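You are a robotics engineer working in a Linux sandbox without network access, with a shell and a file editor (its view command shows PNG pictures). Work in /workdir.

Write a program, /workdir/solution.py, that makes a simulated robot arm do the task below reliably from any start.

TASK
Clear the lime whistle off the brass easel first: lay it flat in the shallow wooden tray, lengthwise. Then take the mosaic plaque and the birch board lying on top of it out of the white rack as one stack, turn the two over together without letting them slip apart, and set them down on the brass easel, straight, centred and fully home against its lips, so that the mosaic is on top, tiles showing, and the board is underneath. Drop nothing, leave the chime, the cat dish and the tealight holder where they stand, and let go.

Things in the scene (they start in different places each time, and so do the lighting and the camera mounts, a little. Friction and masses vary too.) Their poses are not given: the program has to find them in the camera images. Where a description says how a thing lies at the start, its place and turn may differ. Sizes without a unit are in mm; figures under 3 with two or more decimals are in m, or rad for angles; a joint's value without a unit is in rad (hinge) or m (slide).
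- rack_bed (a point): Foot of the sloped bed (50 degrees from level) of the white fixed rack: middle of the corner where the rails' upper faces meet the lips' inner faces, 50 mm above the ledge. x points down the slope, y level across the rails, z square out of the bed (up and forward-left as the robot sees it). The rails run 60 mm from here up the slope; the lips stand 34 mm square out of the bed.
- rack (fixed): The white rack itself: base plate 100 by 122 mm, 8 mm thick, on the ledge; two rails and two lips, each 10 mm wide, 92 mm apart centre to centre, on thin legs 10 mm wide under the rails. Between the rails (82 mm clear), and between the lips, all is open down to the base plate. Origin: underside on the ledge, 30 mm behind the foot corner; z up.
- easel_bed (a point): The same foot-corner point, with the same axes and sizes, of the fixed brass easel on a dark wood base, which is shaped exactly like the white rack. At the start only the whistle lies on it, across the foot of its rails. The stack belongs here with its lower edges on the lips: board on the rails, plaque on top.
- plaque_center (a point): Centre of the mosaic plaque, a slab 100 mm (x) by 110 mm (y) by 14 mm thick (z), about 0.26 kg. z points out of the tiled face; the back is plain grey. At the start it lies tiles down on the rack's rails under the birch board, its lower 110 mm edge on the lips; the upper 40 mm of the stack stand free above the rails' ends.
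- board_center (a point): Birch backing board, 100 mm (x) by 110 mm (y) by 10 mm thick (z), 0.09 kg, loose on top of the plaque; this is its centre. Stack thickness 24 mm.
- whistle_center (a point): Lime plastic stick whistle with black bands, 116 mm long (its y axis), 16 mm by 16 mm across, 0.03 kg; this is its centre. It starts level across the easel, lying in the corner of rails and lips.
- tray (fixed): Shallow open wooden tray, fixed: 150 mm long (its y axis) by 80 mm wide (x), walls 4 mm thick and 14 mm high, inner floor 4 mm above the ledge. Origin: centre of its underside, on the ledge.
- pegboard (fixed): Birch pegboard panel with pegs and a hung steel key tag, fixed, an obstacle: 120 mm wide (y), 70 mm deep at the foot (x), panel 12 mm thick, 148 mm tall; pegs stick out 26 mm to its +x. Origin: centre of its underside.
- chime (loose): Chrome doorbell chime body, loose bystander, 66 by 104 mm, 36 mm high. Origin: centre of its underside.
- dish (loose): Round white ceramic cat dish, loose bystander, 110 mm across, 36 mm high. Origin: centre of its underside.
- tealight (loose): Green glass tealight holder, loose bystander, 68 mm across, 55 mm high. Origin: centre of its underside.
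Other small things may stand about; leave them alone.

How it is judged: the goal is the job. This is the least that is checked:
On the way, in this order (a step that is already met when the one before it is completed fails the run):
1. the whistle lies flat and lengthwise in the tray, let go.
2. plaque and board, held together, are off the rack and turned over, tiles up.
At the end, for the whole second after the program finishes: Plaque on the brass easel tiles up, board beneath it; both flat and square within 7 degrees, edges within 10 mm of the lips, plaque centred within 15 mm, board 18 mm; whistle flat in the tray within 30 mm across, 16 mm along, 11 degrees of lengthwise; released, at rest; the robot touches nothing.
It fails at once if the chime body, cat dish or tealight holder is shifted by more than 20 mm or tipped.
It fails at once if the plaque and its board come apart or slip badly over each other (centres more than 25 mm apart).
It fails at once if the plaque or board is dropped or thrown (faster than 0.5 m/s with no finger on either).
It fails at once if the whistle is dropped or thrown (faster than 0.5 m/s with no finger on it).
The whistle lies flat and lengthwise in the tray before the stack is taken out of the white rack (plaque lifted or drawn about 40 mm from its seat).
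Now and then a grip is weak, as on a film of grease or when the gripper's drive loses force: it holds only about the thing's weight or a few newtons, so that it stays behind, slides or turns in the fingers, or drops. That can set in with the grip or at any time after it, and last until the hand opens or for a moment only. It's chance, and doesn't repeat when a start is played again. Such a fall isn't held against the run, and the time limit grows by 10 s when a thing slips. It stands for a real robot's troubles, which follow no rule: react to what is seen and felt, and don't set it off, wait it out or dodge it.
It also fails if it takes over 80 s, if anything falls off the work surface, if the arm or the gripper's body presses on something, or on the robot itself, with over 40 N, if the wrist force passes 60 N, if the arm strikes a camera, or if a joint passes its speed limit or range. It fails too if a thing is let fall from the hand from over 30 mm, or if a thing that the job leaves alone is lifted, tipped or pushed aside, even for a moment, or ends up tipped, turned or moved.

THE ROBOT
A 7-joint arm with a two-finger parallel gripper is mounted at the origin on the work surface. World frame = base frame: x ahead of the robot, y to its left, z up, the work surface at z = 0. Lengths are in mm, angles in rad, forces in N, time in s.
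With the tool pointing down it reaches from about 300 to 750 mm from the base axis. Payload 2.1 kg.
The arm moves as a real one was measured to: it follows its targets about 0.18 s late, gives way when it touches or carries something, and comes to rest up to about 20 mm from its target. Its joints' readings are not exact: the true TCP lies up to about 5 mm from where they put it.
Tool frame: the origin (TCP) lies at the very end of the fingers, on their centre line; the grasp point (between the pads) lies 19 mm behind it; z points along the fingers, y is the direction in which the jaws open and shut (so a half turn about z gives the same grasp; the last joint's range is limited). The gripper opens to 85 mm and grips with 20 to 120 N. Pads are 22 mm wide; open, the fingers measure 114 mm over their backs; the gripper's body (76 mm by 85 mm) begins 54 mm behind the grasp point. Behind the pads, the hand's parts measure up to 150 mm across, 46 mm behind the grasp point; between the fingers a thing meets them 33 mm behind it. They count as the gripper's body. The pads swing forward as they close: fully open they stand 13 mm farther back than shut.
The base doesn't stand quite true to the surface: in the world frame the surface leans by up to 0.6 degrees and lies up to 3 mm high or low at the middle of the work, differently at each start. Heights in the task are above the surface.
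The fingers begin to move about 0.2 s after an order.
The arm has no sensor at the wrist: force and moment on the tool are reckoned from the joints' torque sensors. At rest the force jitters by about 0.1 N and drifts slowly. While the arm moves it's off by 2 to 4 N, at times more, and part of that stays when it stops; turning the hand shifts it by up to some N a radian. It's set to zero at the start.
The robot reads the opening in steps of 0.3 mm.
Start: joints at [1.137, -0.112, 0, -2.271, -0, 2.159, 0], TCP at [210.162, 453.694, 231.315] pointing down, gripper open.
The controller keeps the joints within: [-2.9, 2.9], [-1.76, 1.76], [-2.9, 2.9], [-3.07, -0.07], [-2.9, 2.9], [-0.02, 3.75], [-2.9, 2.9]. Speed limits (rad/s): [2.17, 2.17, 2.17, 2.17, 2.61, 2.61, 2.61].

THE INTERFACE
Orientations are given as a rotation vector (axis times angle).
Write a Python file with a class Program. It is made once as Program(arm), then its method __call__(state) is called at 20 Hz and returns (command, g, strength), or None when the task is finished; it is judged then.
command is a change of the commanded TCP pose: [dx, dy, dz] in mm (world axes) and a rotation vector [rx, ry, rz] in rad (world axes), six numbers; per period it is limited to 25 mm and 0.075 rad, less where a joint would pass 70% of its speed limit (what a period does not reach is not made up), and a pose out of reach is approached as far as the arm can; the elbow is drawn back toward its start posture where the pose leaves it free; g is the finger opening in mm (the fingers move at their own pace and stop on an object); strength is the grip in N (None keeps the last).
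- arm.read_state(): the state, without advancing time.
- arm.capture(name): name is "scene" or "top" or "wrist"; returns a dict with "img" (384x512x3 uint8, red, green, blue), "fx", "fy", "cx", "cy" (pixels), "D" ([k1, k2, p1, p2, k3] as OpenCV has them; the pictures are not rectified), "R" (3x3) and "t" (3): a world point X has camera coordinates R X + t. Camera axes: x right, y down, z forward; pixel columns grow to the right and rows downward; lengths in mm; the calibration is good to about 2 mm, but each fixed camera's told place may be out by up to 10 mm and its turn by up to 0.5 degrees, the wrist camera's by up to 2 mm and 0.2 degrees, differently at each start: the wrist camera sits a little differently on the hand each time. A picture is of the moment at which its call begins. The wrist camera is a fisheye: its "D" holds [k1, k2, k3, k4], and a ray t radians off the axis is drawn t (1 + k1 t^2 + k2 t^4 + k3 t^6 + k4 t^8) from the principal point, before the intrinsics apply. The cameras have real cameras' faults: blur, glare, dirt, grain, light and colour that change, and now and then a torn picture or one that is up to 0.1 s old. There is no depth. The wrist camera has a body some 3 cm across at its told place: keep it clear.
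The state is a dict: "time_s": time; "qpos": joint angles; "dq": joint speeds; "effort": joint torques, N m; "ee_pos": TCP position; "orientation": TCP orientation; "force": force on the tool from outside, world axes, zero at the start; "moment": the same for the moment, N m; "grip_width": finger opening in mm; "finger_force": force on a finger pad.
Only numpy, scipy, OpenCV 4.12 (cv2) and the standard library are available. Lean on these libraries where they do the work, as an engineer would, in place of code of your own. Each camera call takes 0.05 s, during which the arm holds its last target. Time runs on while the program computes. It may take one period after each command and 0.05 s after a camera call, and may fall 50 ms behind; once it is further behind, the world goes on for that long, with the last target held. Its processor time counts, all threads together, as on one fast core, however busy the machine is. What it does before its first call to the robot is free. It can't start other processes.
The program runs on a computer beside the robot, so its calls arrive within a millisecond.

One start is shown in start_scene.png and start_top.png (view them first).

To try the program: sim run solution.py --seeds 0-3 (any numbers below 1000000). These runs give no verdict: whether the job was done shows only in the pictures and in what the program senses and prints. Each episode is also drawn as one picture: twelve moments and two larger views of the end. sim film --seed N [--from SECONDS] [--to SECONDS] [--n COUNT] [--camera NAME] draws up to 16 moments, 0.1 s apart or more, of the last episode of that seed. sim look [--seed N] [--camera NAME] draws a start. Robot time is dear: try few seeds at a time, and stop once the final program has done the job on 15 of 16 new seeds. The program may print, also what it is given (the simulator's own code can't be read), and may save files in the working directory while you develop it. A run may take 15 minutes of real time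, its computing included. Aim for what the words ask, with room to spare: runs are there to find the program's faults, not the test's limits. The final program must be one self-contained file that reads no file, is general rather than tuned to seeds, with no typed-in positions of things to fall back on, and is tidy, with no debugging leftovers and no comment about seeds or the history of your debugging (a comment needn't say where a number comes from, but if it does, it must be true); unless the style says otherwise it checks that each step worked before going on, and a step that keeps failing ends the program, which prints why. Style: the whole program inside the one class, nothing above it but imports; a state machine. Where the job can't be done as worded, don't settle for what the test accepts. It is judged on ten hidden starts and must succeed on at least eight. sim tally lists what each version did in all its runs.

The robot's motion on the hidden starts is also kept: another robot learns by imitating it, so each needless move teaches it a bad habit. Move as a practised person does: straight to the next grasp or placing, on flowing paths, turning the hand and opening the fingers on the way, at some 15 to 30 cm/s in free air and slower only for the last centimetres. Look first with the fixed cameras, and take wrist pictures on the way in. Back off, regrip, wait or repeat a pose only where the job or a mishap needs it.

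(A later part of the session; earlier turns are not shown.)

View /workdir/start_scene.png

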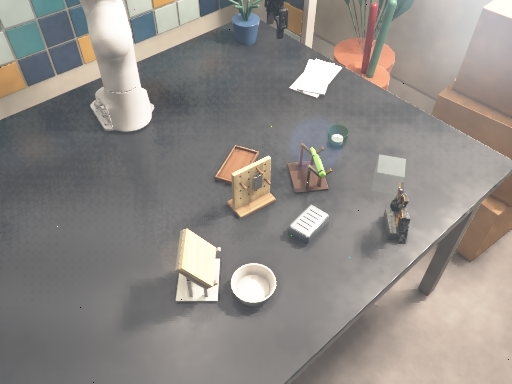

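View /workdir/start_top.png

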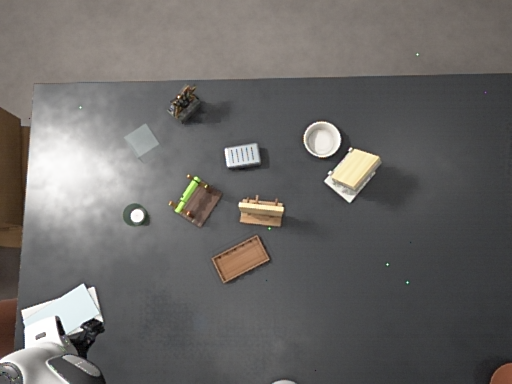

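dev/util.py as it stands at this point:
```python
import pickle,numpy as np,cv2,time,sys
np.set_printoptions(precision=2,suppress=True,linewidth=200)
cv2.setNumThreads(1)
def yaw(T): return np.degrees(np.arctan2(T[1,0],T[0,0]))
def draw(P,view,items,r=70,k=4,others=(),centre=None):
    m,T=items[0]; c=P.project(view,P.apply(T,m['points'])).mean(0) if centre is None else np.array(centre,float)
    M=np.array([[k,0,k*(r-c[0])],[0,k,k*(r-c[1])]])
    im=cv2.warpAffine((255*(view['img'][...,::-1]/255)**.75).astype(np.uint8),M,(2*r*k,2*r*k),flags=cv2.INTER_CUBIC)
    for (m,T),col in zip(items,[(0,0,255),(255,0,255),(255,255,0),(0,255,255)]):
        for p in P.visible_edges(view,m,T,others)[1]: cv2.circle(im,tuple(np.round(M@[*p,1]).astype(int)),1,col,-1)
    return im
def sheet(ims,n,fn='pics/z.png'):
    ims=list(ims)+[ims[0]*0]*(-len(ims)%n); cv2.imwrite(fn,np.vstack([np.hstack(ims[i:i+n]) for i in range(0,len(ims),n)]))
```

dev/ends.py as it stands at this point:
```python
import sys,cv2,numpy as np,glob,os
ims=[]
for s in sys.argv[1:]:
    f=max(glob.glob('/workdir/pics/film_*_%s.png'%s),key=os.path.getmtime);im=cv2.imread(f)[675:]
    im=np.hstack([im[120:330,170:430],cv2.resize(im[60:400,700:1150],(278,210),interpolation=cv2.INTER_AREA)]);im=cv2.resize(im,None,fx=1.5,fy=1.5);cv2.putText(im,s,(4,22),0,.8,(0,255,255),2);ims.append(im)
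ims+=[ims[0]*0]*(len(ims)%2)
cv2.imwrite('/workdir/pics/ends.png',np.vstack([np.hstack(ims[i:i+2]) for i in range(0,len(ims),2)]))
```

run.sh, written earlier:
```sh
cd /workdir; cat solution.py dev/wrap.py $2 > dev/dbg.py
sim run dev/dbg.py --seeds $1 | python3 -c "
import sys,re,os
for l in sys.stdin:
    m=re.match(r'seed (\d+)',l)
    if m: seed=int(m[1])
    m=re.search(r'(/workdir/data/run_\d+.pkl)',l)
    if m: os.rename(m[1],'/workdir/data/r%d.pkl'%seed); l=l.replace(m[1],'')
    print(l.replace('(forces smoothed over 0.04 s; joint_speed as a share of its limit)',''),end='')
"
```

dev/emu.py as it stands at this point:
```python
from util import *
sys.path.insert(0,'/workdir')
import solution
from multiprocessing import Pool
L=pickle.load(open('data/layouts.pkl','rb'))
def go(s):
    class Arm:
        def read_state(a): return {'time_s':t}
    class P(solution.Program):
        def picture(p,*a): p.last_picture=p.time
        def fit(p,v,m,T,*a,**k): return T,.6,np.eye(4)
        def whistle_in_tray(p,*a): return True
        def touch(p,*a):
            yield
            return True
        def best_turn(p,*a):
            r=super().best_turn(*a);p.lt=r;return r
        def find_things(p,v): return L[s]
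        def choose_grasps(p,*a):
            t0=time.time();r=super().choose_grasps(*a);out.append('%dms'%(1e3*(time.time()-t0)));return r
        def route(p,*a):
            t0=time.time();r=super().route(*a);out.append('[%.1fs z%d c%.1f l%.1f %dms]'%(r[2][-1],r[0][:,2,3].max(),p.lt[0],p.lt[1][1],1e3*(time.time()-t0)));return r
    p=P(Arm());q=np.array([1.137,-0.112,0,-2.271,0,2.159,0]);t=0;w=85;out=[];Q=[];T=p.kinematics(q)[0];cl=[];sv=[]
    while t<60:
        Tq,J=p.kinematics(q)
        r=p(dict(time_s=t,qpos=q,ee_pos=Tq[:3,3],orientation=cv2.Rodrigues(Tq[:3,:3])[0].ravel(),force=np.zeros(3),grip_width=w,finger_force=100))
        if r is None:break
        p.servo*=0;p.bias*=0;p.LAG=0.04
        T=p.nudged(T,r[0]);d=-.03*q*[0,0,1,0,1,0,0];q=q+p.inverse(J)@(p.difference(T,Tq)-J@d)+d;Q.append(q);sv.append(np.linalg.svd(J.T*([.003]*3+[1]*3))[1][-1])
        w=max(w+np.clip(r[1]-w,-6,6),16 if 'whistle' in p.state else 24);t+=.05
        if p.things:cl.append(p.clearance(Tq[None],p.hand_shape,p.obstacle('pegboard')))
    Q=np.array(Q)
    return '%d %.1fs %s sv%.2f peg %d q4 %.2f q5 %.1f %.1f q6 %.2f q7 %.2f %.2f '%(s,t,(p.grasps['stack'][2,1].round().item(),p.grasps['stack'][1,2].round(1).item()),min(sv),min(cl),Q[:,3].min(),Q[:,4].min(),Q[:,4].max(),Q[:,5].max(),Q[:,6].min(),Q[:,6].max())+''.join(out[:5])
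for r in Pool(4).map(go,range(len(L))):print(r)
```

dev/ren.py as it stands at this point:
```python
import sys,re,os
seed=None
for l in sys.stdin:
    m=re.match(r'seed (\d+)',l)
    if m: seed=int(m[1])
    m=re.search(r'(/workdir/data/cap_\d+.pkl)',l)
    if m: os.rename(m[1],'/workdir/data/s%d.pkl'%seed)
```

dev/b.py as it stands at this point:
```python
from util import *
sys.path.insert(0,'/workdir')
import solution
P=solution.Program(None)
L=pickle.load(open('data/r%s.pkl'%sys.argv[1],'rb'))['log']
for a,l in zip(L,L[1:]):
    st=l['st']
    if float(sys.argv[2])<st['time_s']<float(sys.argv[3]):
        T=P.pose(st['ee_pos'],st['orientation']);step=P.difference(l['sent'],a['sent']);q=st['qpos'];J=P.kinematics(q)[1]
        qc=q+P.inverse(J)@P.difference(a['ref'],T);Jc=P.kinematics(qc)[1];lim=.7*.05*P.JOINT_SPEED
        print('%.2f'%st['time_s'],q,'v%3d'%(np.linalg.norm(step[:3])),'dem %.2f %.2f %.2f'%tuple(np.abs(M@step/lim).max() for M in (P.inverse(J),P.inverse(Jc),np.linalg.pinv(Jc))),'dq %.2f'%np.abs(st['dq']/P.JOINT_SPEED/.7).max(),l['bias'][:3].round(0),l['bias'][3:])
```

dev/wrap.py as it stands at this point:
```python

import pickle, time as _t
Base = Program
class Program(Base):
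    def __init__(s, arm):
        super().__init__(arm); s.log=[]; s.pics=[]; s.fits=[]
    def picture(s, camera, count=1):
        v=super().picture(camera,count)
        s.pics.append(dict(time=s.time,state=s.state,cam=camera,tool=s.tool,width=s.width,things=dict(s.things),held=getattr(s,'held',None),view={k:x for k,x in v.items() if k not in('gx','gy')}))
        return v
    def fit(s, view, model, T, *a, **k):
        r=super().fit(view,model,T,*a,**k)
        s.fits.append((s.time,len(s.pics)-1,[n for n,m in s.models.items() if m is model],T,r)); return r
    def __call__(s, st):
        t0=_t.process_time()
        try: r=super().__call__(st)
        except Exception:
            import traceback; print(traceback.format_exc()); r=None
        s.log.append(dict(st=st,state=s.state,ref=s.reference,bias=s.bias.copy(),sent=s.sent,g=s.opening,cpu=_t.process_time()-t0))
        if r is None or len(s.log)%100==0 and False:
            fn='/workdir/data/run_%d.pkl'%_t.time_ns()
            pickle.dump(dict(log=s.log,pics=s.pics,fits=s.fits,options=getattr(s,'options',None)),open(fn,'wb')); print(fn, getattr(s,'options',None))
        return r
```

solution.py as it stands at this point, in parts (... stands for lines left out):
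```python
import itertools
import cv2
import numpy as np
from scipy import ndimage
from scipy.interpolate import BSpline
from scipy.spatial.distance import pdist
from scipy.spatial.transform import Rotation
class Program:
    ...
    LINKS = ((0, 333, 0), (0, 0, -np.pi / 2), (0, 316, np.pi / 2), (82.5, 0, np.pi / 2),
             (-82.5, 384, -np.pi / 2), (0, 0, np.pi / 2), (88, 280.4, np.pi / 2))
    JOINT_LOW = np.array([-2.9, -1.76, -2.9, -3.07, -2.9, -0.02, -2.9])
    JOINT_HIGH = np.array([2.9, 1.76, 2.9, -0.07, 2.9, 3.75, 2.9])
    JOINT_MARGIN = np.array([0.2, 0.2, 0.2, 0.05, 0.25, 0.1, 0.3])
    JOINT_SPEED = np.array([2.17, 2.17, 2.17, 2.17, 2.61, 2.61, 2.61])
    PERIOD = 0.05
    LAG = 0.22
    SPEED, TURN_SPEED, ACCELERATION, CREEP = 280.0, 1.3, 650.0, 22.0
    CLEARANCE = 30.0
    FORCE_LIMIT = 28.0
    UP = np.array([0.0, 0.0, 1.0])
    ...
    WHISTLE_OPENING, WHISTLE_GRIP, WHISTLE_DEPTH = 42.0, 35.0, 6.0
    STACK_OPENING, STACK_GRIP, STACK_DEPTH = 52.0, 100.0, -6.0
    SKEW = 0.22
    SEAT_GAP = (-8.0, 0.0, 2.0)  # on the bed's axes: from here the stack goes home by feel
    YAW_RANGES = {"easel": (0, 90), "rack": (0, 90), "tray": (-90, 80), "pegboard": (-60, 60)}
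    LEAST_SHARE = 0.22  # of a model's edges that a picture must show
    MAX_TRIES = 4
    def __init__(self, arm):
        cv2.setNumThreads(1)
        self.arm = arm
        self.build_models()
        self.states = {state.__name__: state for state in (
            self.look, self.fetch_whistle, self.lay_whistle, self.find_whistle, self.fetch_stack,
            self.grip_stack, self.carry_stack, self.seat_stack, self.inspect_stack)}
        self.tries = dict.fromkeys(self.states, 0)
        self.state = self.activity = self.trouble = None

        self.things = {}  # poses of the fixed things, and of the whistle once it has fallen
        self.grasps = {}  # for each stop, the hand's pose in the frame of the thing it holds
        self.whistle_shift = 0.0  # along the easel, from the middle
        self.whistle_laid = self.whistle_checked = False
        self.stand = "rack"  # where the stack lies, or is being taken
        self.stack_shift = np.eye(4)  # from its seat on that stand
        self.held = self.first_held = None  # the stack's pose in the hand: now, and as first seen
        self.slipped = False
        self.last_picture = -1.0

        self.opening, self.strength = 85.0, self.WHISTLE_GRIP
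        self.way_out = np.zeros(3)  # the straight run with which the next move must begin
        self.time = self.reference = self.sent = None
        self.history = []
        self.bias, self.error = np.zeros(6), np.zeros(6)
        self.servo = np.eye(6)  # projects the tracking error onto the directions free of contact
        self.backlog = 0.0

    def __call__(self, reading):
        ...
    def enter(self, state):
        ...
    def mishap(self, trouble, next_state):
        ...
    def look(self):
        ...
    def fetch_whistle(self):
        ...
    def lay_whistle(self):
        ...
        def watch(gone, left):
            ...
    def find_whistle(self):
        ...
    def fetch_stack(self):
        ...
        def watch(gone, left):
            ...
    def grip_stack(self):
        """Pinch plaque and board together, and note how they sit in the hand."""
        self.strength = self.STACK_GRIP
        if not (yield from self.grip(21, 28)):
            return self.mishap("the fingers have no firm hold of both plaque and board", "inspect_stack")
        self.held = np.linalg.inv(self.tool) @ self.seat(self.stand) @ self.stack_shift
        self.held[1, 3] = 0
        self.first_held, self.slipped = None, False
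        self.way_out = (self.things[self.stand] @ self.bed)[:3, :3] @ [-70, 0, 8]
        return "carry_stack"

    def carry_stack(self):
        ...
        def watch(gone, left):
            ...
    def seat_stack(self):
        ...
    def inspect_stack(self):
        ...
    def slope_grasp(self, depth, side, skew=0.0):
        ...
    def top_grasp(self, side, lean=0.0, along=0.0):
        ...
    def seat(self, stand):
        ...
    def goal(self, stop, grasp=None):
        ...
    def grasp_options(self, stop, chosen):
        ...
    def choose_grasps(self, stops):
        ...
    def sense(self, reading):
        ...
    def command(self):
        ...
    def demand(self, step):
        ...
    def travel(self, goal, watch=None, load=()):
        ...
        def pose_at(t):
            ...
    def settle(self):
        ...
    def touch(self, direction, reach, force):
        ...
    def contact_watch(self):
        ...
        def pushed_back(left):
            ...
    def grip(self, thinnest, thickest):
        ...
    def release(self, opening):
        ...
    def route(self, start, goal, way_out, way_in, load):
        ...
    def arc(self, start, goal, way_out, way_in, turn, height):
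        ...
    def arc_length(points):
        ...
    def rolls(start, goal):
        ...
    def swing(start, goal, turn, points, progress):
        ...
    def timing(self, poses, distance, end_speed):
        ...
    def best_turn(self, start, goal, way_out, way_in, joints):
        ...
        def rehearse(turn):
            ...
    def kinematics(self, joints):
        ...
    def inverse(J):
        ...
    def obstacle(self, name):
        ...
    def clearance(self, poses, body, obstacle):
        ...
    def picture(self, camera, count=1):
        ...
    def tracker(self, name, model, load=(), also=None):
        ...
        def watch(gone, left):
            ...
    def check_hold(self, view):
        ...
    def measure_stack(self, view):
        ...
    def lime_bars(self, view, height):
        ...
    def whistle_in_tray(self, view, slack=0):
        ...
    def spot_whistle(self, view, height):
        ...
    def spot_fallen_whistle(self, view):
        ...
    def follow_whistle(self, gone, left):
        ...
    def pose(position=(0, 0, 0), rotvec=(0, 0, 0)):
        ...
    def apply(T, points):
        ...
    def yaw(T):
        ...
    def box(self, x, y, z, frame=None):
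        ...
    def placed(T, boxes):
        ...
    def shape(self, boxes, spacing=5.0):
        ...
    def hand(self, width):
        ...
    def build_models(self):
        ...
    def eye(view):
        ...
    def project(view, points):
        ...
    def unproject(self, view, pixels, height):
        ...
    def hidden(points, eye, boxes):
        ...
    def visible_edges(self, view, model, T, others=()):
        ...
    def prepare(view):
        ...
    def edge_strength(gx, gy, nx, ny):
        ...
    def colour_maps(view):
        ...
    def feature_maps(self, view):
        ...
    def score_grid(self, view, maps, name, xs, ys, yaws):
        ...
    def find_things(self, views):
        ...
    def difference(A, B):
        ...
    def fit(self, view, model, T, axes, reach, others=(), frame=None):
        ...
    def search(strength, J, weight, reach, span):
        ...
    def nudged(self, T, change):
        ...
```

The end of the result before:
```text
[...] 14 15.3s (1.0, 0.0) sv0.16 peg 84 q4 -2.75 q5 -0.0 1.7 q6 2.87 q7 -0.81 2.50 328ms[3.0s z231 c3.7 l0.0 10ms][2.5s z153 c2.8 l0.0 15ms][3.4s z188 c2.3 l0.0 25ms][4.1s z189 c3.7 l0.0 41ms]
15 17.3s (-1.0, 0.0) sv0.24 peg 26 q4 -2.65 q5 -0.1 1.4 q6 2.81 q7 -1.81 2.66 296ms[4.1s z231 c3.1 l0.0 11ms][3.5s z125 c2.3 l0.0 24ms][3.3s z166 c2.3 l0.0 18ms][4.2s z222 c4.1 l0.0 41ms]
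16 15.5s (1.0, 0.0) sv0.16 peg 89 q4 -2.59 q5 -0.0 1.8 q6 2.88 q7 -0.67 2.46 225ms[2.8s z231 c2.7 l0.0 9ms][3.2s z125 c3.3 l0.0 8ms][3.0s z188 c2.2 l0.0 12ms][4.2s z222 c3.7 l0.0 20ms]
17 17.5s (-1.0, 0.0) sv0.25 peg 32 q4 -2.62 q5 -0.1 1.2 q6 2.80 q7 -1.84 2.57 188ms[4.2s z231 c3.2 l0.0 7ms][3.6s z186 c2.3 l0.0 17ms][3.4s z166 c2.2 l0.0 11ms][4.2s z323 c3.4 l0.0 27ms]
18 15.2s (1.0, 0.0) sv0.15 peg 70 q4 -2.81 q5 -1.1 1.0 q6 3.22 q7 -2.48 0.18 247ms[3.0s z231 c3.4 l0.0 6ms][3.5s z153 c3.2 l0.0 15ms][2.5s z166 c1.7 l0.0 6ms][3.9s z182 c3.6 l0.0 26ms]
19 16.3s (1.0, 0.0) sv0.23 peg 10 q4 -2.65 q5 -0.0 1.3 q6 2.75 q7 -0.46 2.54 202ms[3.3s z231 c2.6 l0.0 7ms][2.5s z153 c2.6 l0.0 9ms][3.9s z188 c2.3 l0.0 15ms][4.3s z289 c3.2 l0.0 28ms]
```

```bash
cd /workdir; cat > dev/det.py <<'E'
from util import *
sys.path.insert(0,'/workdir')
import solution
from multiprocessing import Pool
P=solution.Program(None);L=pickle.load(open('data/layouts.pkl','rb'))
def go(s):
    d=pickle.load(open('data/s%d.pkl'%s,'rb'))
    V=[P.prepare(dict(d[n][0],img=np.mean([c['img'] for c in d[n]],0))) for n in ('top','scene')]
    F=P.find_things(V)
    return '%d '%s+' | '.join('%s %.2f d%d'%(n,sc,np.linalg.norm((T-L[s][n][0])[:3,3])) for n,(T,sc) in F.items())+'  whistle '+str([None if (T:=P.spot_whistle(v,61)) is None else P.apply(np.linalg.inv(F['easel'][0]@P.whistle_seat),T[:3,3]).round().tolist() for v in V+[P.prepare(d['wrist'][0])]])
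for r in Pool(4).map(go,range(20)):print(r)
E
OMP_NUM_THREADS=1 python3 dev/det.py
sed -i "s/, getattr(s,'options',None))/)/; s/held=getattr(s,'held',None),/held=s.held,/" dev/wrap.py
cat > dev/sum.py <<'E'
from util import *
sys.path.insert(0,'/workdir')
import solution
P=solution.Program(None)
for s in sys.argv[1:]:
  d=pickle.load(open('data/r%s.pkl'%s,'rb'));L=d['log'];Q=np.array([l['st']['qpos'] for l in L])
  F=[(t,n[0],r,T,d['pics'][i]) for t,i,n,T,r in d['fits'] if t>0 and r];o='seed %s '%s
  init=[p['things'] for p in d['pics'] if p['things']][0]
  for n in ('easel','tray','rack','stand'):
    X=np.array([[*r[0][:3,3],yaw(r[0]),r[1]] for t,m,r,_,p in F if m==n and p['state']!='inspect_stack'])
    if len(X):o+='| %s n%d dev%.0f sh%.2f i%.0f'%(n[:2],len(X),np.linalg.norm(X[-3:,:3]-X[-1,:3],axis=1).max(),X[:,4].min(),np.linalg.norm(init[n.replace('stand','easel')][:2,3]-X[-1,:2]))
  for t,m,r,T,p in F:
    if m=='stack' and p['state']=='inspect_stack':
        D=np.linalg.inv(T)@r[0];o+=' | fin %s %.1f sh%.2f'%(D[:3,3].round(1),yaw(D),r[1])
  H=np.array([[*(D:=np.linalg.inv(T)@r[0])[:2,3],yaw(D)] for t,m,r,T,p in F if m=='stack' and p['state']=='carry_stack'])
  if len(H):o+=' hold0 %.1f ptp %s'%(H[0,1],np.ptp(H[1:],axis=0).round(1))
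  print(o);print('     q7 %.2f q4 %.2f bias %.0f %.2f'%(np.abs(Q[:,6]).max(),Q[:,3].min(),max(np.linalg.norm(l['bias'][:3]) for l in L),max(np.linalg.norm(l['bias'][3:]) for l in L)),' '.join('%s>%.1f'%(a['state'][:7],b['st']['time_s']) for a,b in zip(L,L[1:]) if a['state']!=b['state']))
E
bash dev/run.sh 5,20-26 | grep -v drawn; python3 dev/sum.py 5 20 21 22 23 24 25 26; python3 dev/ends.py 5 20 21 22 23 24 25 26
```

View /workdir/pics/ends.png

```text
0 easel 0.60 d0 | rack 0.47 d0 | tray 0.74 d0 | pegboard 0.61 d0  whistle [[-1.0, -26.0, -2.0], [-2.0, 12.0, -2.0], None]
1 easel 0.69 d0 | rack 0.62 d0 | tray 0.74 d0 | pegboard 0.74 d0  whistle [[0.0, 4.0, 0.0], [-4.0, -16.0, -5.0], [-3.0, -26.0, -4.0]]
2 easel 0.75 d0 | rack 0.52 d0 | tray 0.74 d0 | pegboard 0.73 d0  whistle [[0.0, -10.0, -0.0], [-2.0, 4.0, -3.0], [-11.0, -15.0, -14.0]]
3 easel 0.73 d0 | rack 0.56 d0 | tray 0.77 d0 | pegboard 0.71 d0  whistle [[-0.0, -2.0, -1.0], [-1.0, 0.0, -1.0], None]
4 easel 0.61 d0 | rack 0.61 d0 | tray 0.82 d0 | pegboard 0.73 d0  whistle [[1.0, -9.0, 1.0], [-1.0, 2.0, -2.0], None]
5 easel 0.62 d0 | rack 0.61 d0 | tray 0.78 d0 | pegboard 0.74 d0  whistle [None, [-3.0, 3.0, -3.0], [2.0, -12.0, 2.0]]
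6 easel 0.64 d0 | rack 0.58 d0 | tray 0.69 d0 | pegboard 0.59 d0  whistle [[-2.0, -0.0, -3.0], [1.0, 3.0, 0.0], None]
7 easel 0.74 d0 | rack 0.64 d0 | tray 0.81 d0 | pegboard 0.81 d0  whistle [[-3.0, -6.0, -4.0], [5.0, 1.0, 5.0], [-3.0, -32.0, -4.0]]
8 easel 0.75 d0 | rack 0.65 d1 | tray 0.83 d1 | pegboard 0.77 d0  whistle [[-4.0, 6.0, -5.0], [3.0, -6.0, 3.0], [-13.0, -7.0, -16.0]]
9 easel 0.55 d0 | rack 0.37 d0 | tray 0.68 d0 | pegboard 0.52 d0  whistle [None, [-1.0, 4.0, -1.0], [-9.0, -16.0, -12.0]]
10 easel 0.73 d0 | rack 0.65 d0 | tray 0.74 d0 | pegboard 0.64 d0  whistle [[-3.0, -5.0, -4.0], [2.0, -5.0, 3.0], None]
11 easel 0.48 d0 | rack 0.53 d0 | tray 0.70 d0 | pegboard 0.54 d0  whistle [None, [-1.0, -0.0, -2.0], [2.0, -12.0, 2.0]]
12 easel 0.76 d0 | rack 0.61 d0 | tray 0.85 d0 | pegboard 0.74 d0  whistle [[2.0, 8.0, 2.0], [-2.0, -14.0, -3.0], None]
13 easel 0.73 d0 | rack 0.60 d0 | tray 0.71 d0 | pegboard 0.68 d0  whistle [[4.0, 2.0, 5.0], [-4.0, 4.0, -5.0], [-3.0, -15.0, -4.0]]
14 easel 0.68 d0 | rack 0.62 d0 | tray 0.77 d0 | pegboard 0.69 d0  whistle [[1.0, 3.0, 0.0], [0.0, 6.0, 0.0], [-8.0, -16.0, -10.0]]
15 easel 0.69 d0 | rack 0.61 d0 | tray 0.84 d0 | pegboard 0.71 d0  whistle [[1.0, 3.0, 0.0], [-1.0, -2.0, -1.0], None]
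16 easel 0.71 d0 | rack 0.57 d0 | tray 0.69 d0 | pegboard 0.73 d0  whistle [[-5.0, -1.0, -6.0], [7.0, -7.0, 8.0], [1.0, -17.0, 0.0]]
17 easel 0.64 d0 | rack 0.47 d0 | tray 0.72 d0 | pegboard 0.66 d0  whistle [[0.0, -7.0, -0.0], [-2.0, -17.0, -3.0], None]
18 easel 0.57 d0 | rack 0.44 d0 | tray 0.61 d0 | pegboard 0.65 d0  whistle [None, [1.0, -4.0, 1.0], [-10.0, -8.0, -13.0]]
19 easel 0.73 d0 | rack 0.59 d0 | tray 0.88 d0 | pegboard 0.83 d0  whistle [[4.0, -8.0, 4.0], [-3.0, 8.0, -4.0], [-8.0, -33.0, -10.0]]
seed 5: ran (22.16 s, 0.86 s of it while the program computed)
  peaks : {'wrist_N': 9.55, 'joint_speed': 0.67}
  printed:
    Done.
    
seed 20: ran (22.14 s, 1.14 s of it while the program computed)
  peaks : {'wrist_N': 15.81, 'joint_speed': 0.55}
  printed:
    Done.
    
seed 21: ran (46.91 s, 1.11 s of it while the program computed)
  peaks : {'wrist_N': 11.34, 'joint_speed': 0.54}
  printed:
    6.3 s: the whistle slipped out; going on with find_whistle.
    18.8 s: the grip on the stack is weak; going on with seat_stack.
    24.9 s: the grip on the stack is weak; going on with seat_stack.
    32.1 s: the grip on the stack is weak; going on with seat_stack.
    Done.
    
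seed 22: ran (21.33 s, 0.93 s of it while the program computed)
  peaks : {'wrist_N': 8.98, 'joint_speed': 0.66}
  printed:
    Done.
    
seed 23: ran (22.77 s, 1.42 s of it while the program computed)
  peaks : {'wrist_N': 8.03, 'joint_speed': 0.65}
  printed:
    Done.
    
seed 24: ran (32.5 s, 1.35 s of it while the program computed)
  peaks : {'wrist_N': 13.09, 'joint_speed': 0.69}
  printed:
    11.2 s: the whistle is not seen lying properly in the tray; going on with find_whistle.
    16.0 s: the grip on the stack is weak; going on with seat_stack.
    21.8 s: the grip on the stack is weak; going on with seat_stack.
    27.6 s: the grip on the stack is weak; going on with seat_stack.
    Stopped: fetch_stack keeps failing: the grip on the stack is weak.
    
seed 25: ran (23.64 s, 1.54 s of it while the program computed)
  peaks : {'wrist_N': 6.95, 'joint_speed': 0.53}
  printed:
    Done.
    
seed 26: ran (23.72 s, 0.88 s of it while the program computed)
  peaks : {'wrist_N': 6.37, 'joint_speed': 0.55}
  printed:
    Done.
    
8 run
seed 5 | ea n6 dev1 sh0.56 i8| tr n5 dev3 sh0.67 i4| ra n7 dev1 sh0.59 i4| st n5 dev2 sh0.54 i6 | fin [0.9 2.2 1. ] 1.8 sh0.75 hold0 -2.3 ptp [4.1 1.  2.5]
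     q7 2.46 q4 -2.60 bias 17 0.04 look>1.2 fetch_w>5.1 lay_whi>9.3 fetch_s>13.3 grip_st>14.1 carry_s>18.6 seat_st>19.3 inspect>20.8
seed 20 | ea n5 dev1 sh0.56 i9| tr n8 dev3 sh0.72 i3| ra n7 dev2 sh0.58 i9| st n6 dev2 sh0.50 i7 | fin [-0.3 -3.9 -0.7] 1.3 sh0.64 hold0 -1.2 ptp [ 8.8 10.2 12.3]
     q7 2.61 q4 -2.67 bias 16 0.04 look>1.5 fetch_w>5.3 lay_whi>10.0 fetch_s>13.9 grip_st>14.6 carry_s>18.8 seat_st>19.4 inspect>20.8
seed 21 | ea n9 dev1 sh0.59 i7| tr n7 dev3 sh0.69 i12| ra n8 dev2 sh0.48 i9| st n7 dev1 sh0.56 i8 | fin [ 0.3  0.  -0.7] 2.2 sh0.67 | fin [ 1.6 -2.6 -0.7] -0.6 sh0.67 | fin [-0.2 21.4 -0.7] -2.9 sh0.58 | fin [ 1.4 -4.7  0.3] -5.6 sh0.68 | fin [-0.3 28.6 -0.5] -0.5 sh0.53 | fin [2.3 0.5 0.3] 1.2 sh0.65 | fin [2.5 0.1 0.2] 1.2 sh0.65 | fin [4.9 1.3 0.9] 2.1 sh0.63 | fin [ 4.8 -2.7  1.6] -1.9 sh0.67 | fin [ 2.  -1.2 -0.2] 0.4 sh0.71 hold0 0.4 ptp [6.3 6.  4. ]
     q7 2.57 q4 -2.62 bias 22 0.05 look>1.3 fetch_w>5.8 lay_whi>6.3 find_wh>7.3 fetch_w>9.6 lay_whi>14.2 fetch_s>17.8 grip_st>18.4 carry_s>19.8 seat_st>20.5 inspect>22.2 fetch_s>23.3 grip_st>23.9 carry_s>26.5 seat_st>27.1 inspect>29.4 fetch_s>30.5 grip_st>31.1 carry_s>33.8 seat_st>34.4 inspect>36.7 fetch_s>37.8 grip_st>38.4 carry_s>42.8 seat_st>43.5 inspect>45.6
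seed 22 | ea n6 dev1 sh0.55 i4| tr n5 dev1 sh0.61 i6| ra n6 dev1 sh0.59 i3| st n5 dev3 sh0.57 i4 | fin [ 0.7  0.5 -0.1] 0.3 sh0.61 hold0 -1.9 ptp [2.5 0.5 0.9]
     q7 2.64 q4 -2.66 bias 19 0.04 look>1.3 fetch_w>5.0 lay_whi>9.1 fetch_s>12.9 grip_st>13.5 carry_s>17.9 seat_st>18.6 inspect>20.0
seed 23 | ea n6 dev2 sh0.53 i1| tr n6 dev3 sh0.71 i1| ra n7 dev2 sh0.44 i3| st n6 dev2 sh0.57 i2 | fin [ 0.8 -1.3  0.4] 1.3 sh0.54 hold0 -1.4 ptp [4.9 5.7 6.2]
     q7 2.50 q4 -2.78 bias 21 0.04 look>1.8 fetch_w>7.2 lay_whi>11.2 fetch_s>14.1 grip_st>14.8 carry_s>19.2 seat_st>20.0 inspect>21.4
seed 24 | ea n6 dev1 sh0.57 i5| tr n7 dev3 sh0.64 i13| ra n7 dev2 sh0.46 i8 | fin [ 0.4  1.5 -0.8] 1.0 sh0.60 | fin [-0.3  2.5 -0.9] 0.3 sh0.62 | fin [-0.5  1.9 -1.1] 0.4 sh0.62 | fin [ 1.3  2.2 -0.8] 1.2 sh0.62 | fin [ 0.9  2.7 -0.8] 0.6 sh0.63 | fin [ 0.9  2.1 -1.2] 0.4 sh0.59 | fin [-1.1 -1.6 -1.1] -1.0 sh0.67 | fin [ 2.1 -2.  -0.2] -1.0 sh0.61 | fin [ 2.1 -2.2 -0.1] -1.2 sh0.62 hold0 -0.7 ptp [7.6 6.3 8.2]
     q7 0.97 q4 -2.78 bias 16 0.07 look>1.7 fetch_w>5.8 lay_whi>10.2 fetch_s>11.2 find_wh>11.8 fetch_s>14.8 grip_st>15.6 carry_s>16.9 seat_st>17.8 inspect>19.5 fetch_s>20.6 grip_st>21.4 carry_s>22.6 seat_st>23.5 inspect>25.4 fetch_s>26.4 grip_st>27.2 carry_s>28.4 seat_st>29.5 inspect>31.2
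seed 25 | ea n5 dev1 sh0.55 i2| tr n5 dev3 sh0.63 i6| ra n8 dev2 sh0.54 i2| st n5 dev2 sh0.55 i1 | fin [ 2.6 -2.3  0.1] -1.9 sh0.70 hold0 -2.7 ptp [ 8.8 12.6  8.4]
     q7 2.61 q4 -2.48 bias 18 0.04 look>1.9 fetch_w>7.1 lay_whi>11.5 fetch_s>15.0 grip_st>15.6 carry_s>20.1 seat_st>20.9 inspect>22.3
seed 26 | ea n6 dev1 sh0.39 i6| tr n9 dev1 sh0.56 i9| ra n7 dev2 sh0.50 i7| st n6 dev2 sh0.39 i4 | fin [ 1.3 -0.9  0.4] -0.7 sh0.61 hold0 -3.5 ptp [9.6 2.3 2.5]
     q7 2.55 q4 -2.75 bias 19 0.04 look>1.2 fetch_w>6.5 lay_whi>11.5 fetch_s>15.1 grip_st>15.8 carry_s>20.4 seat_st>21.0 inspect>22.4
```

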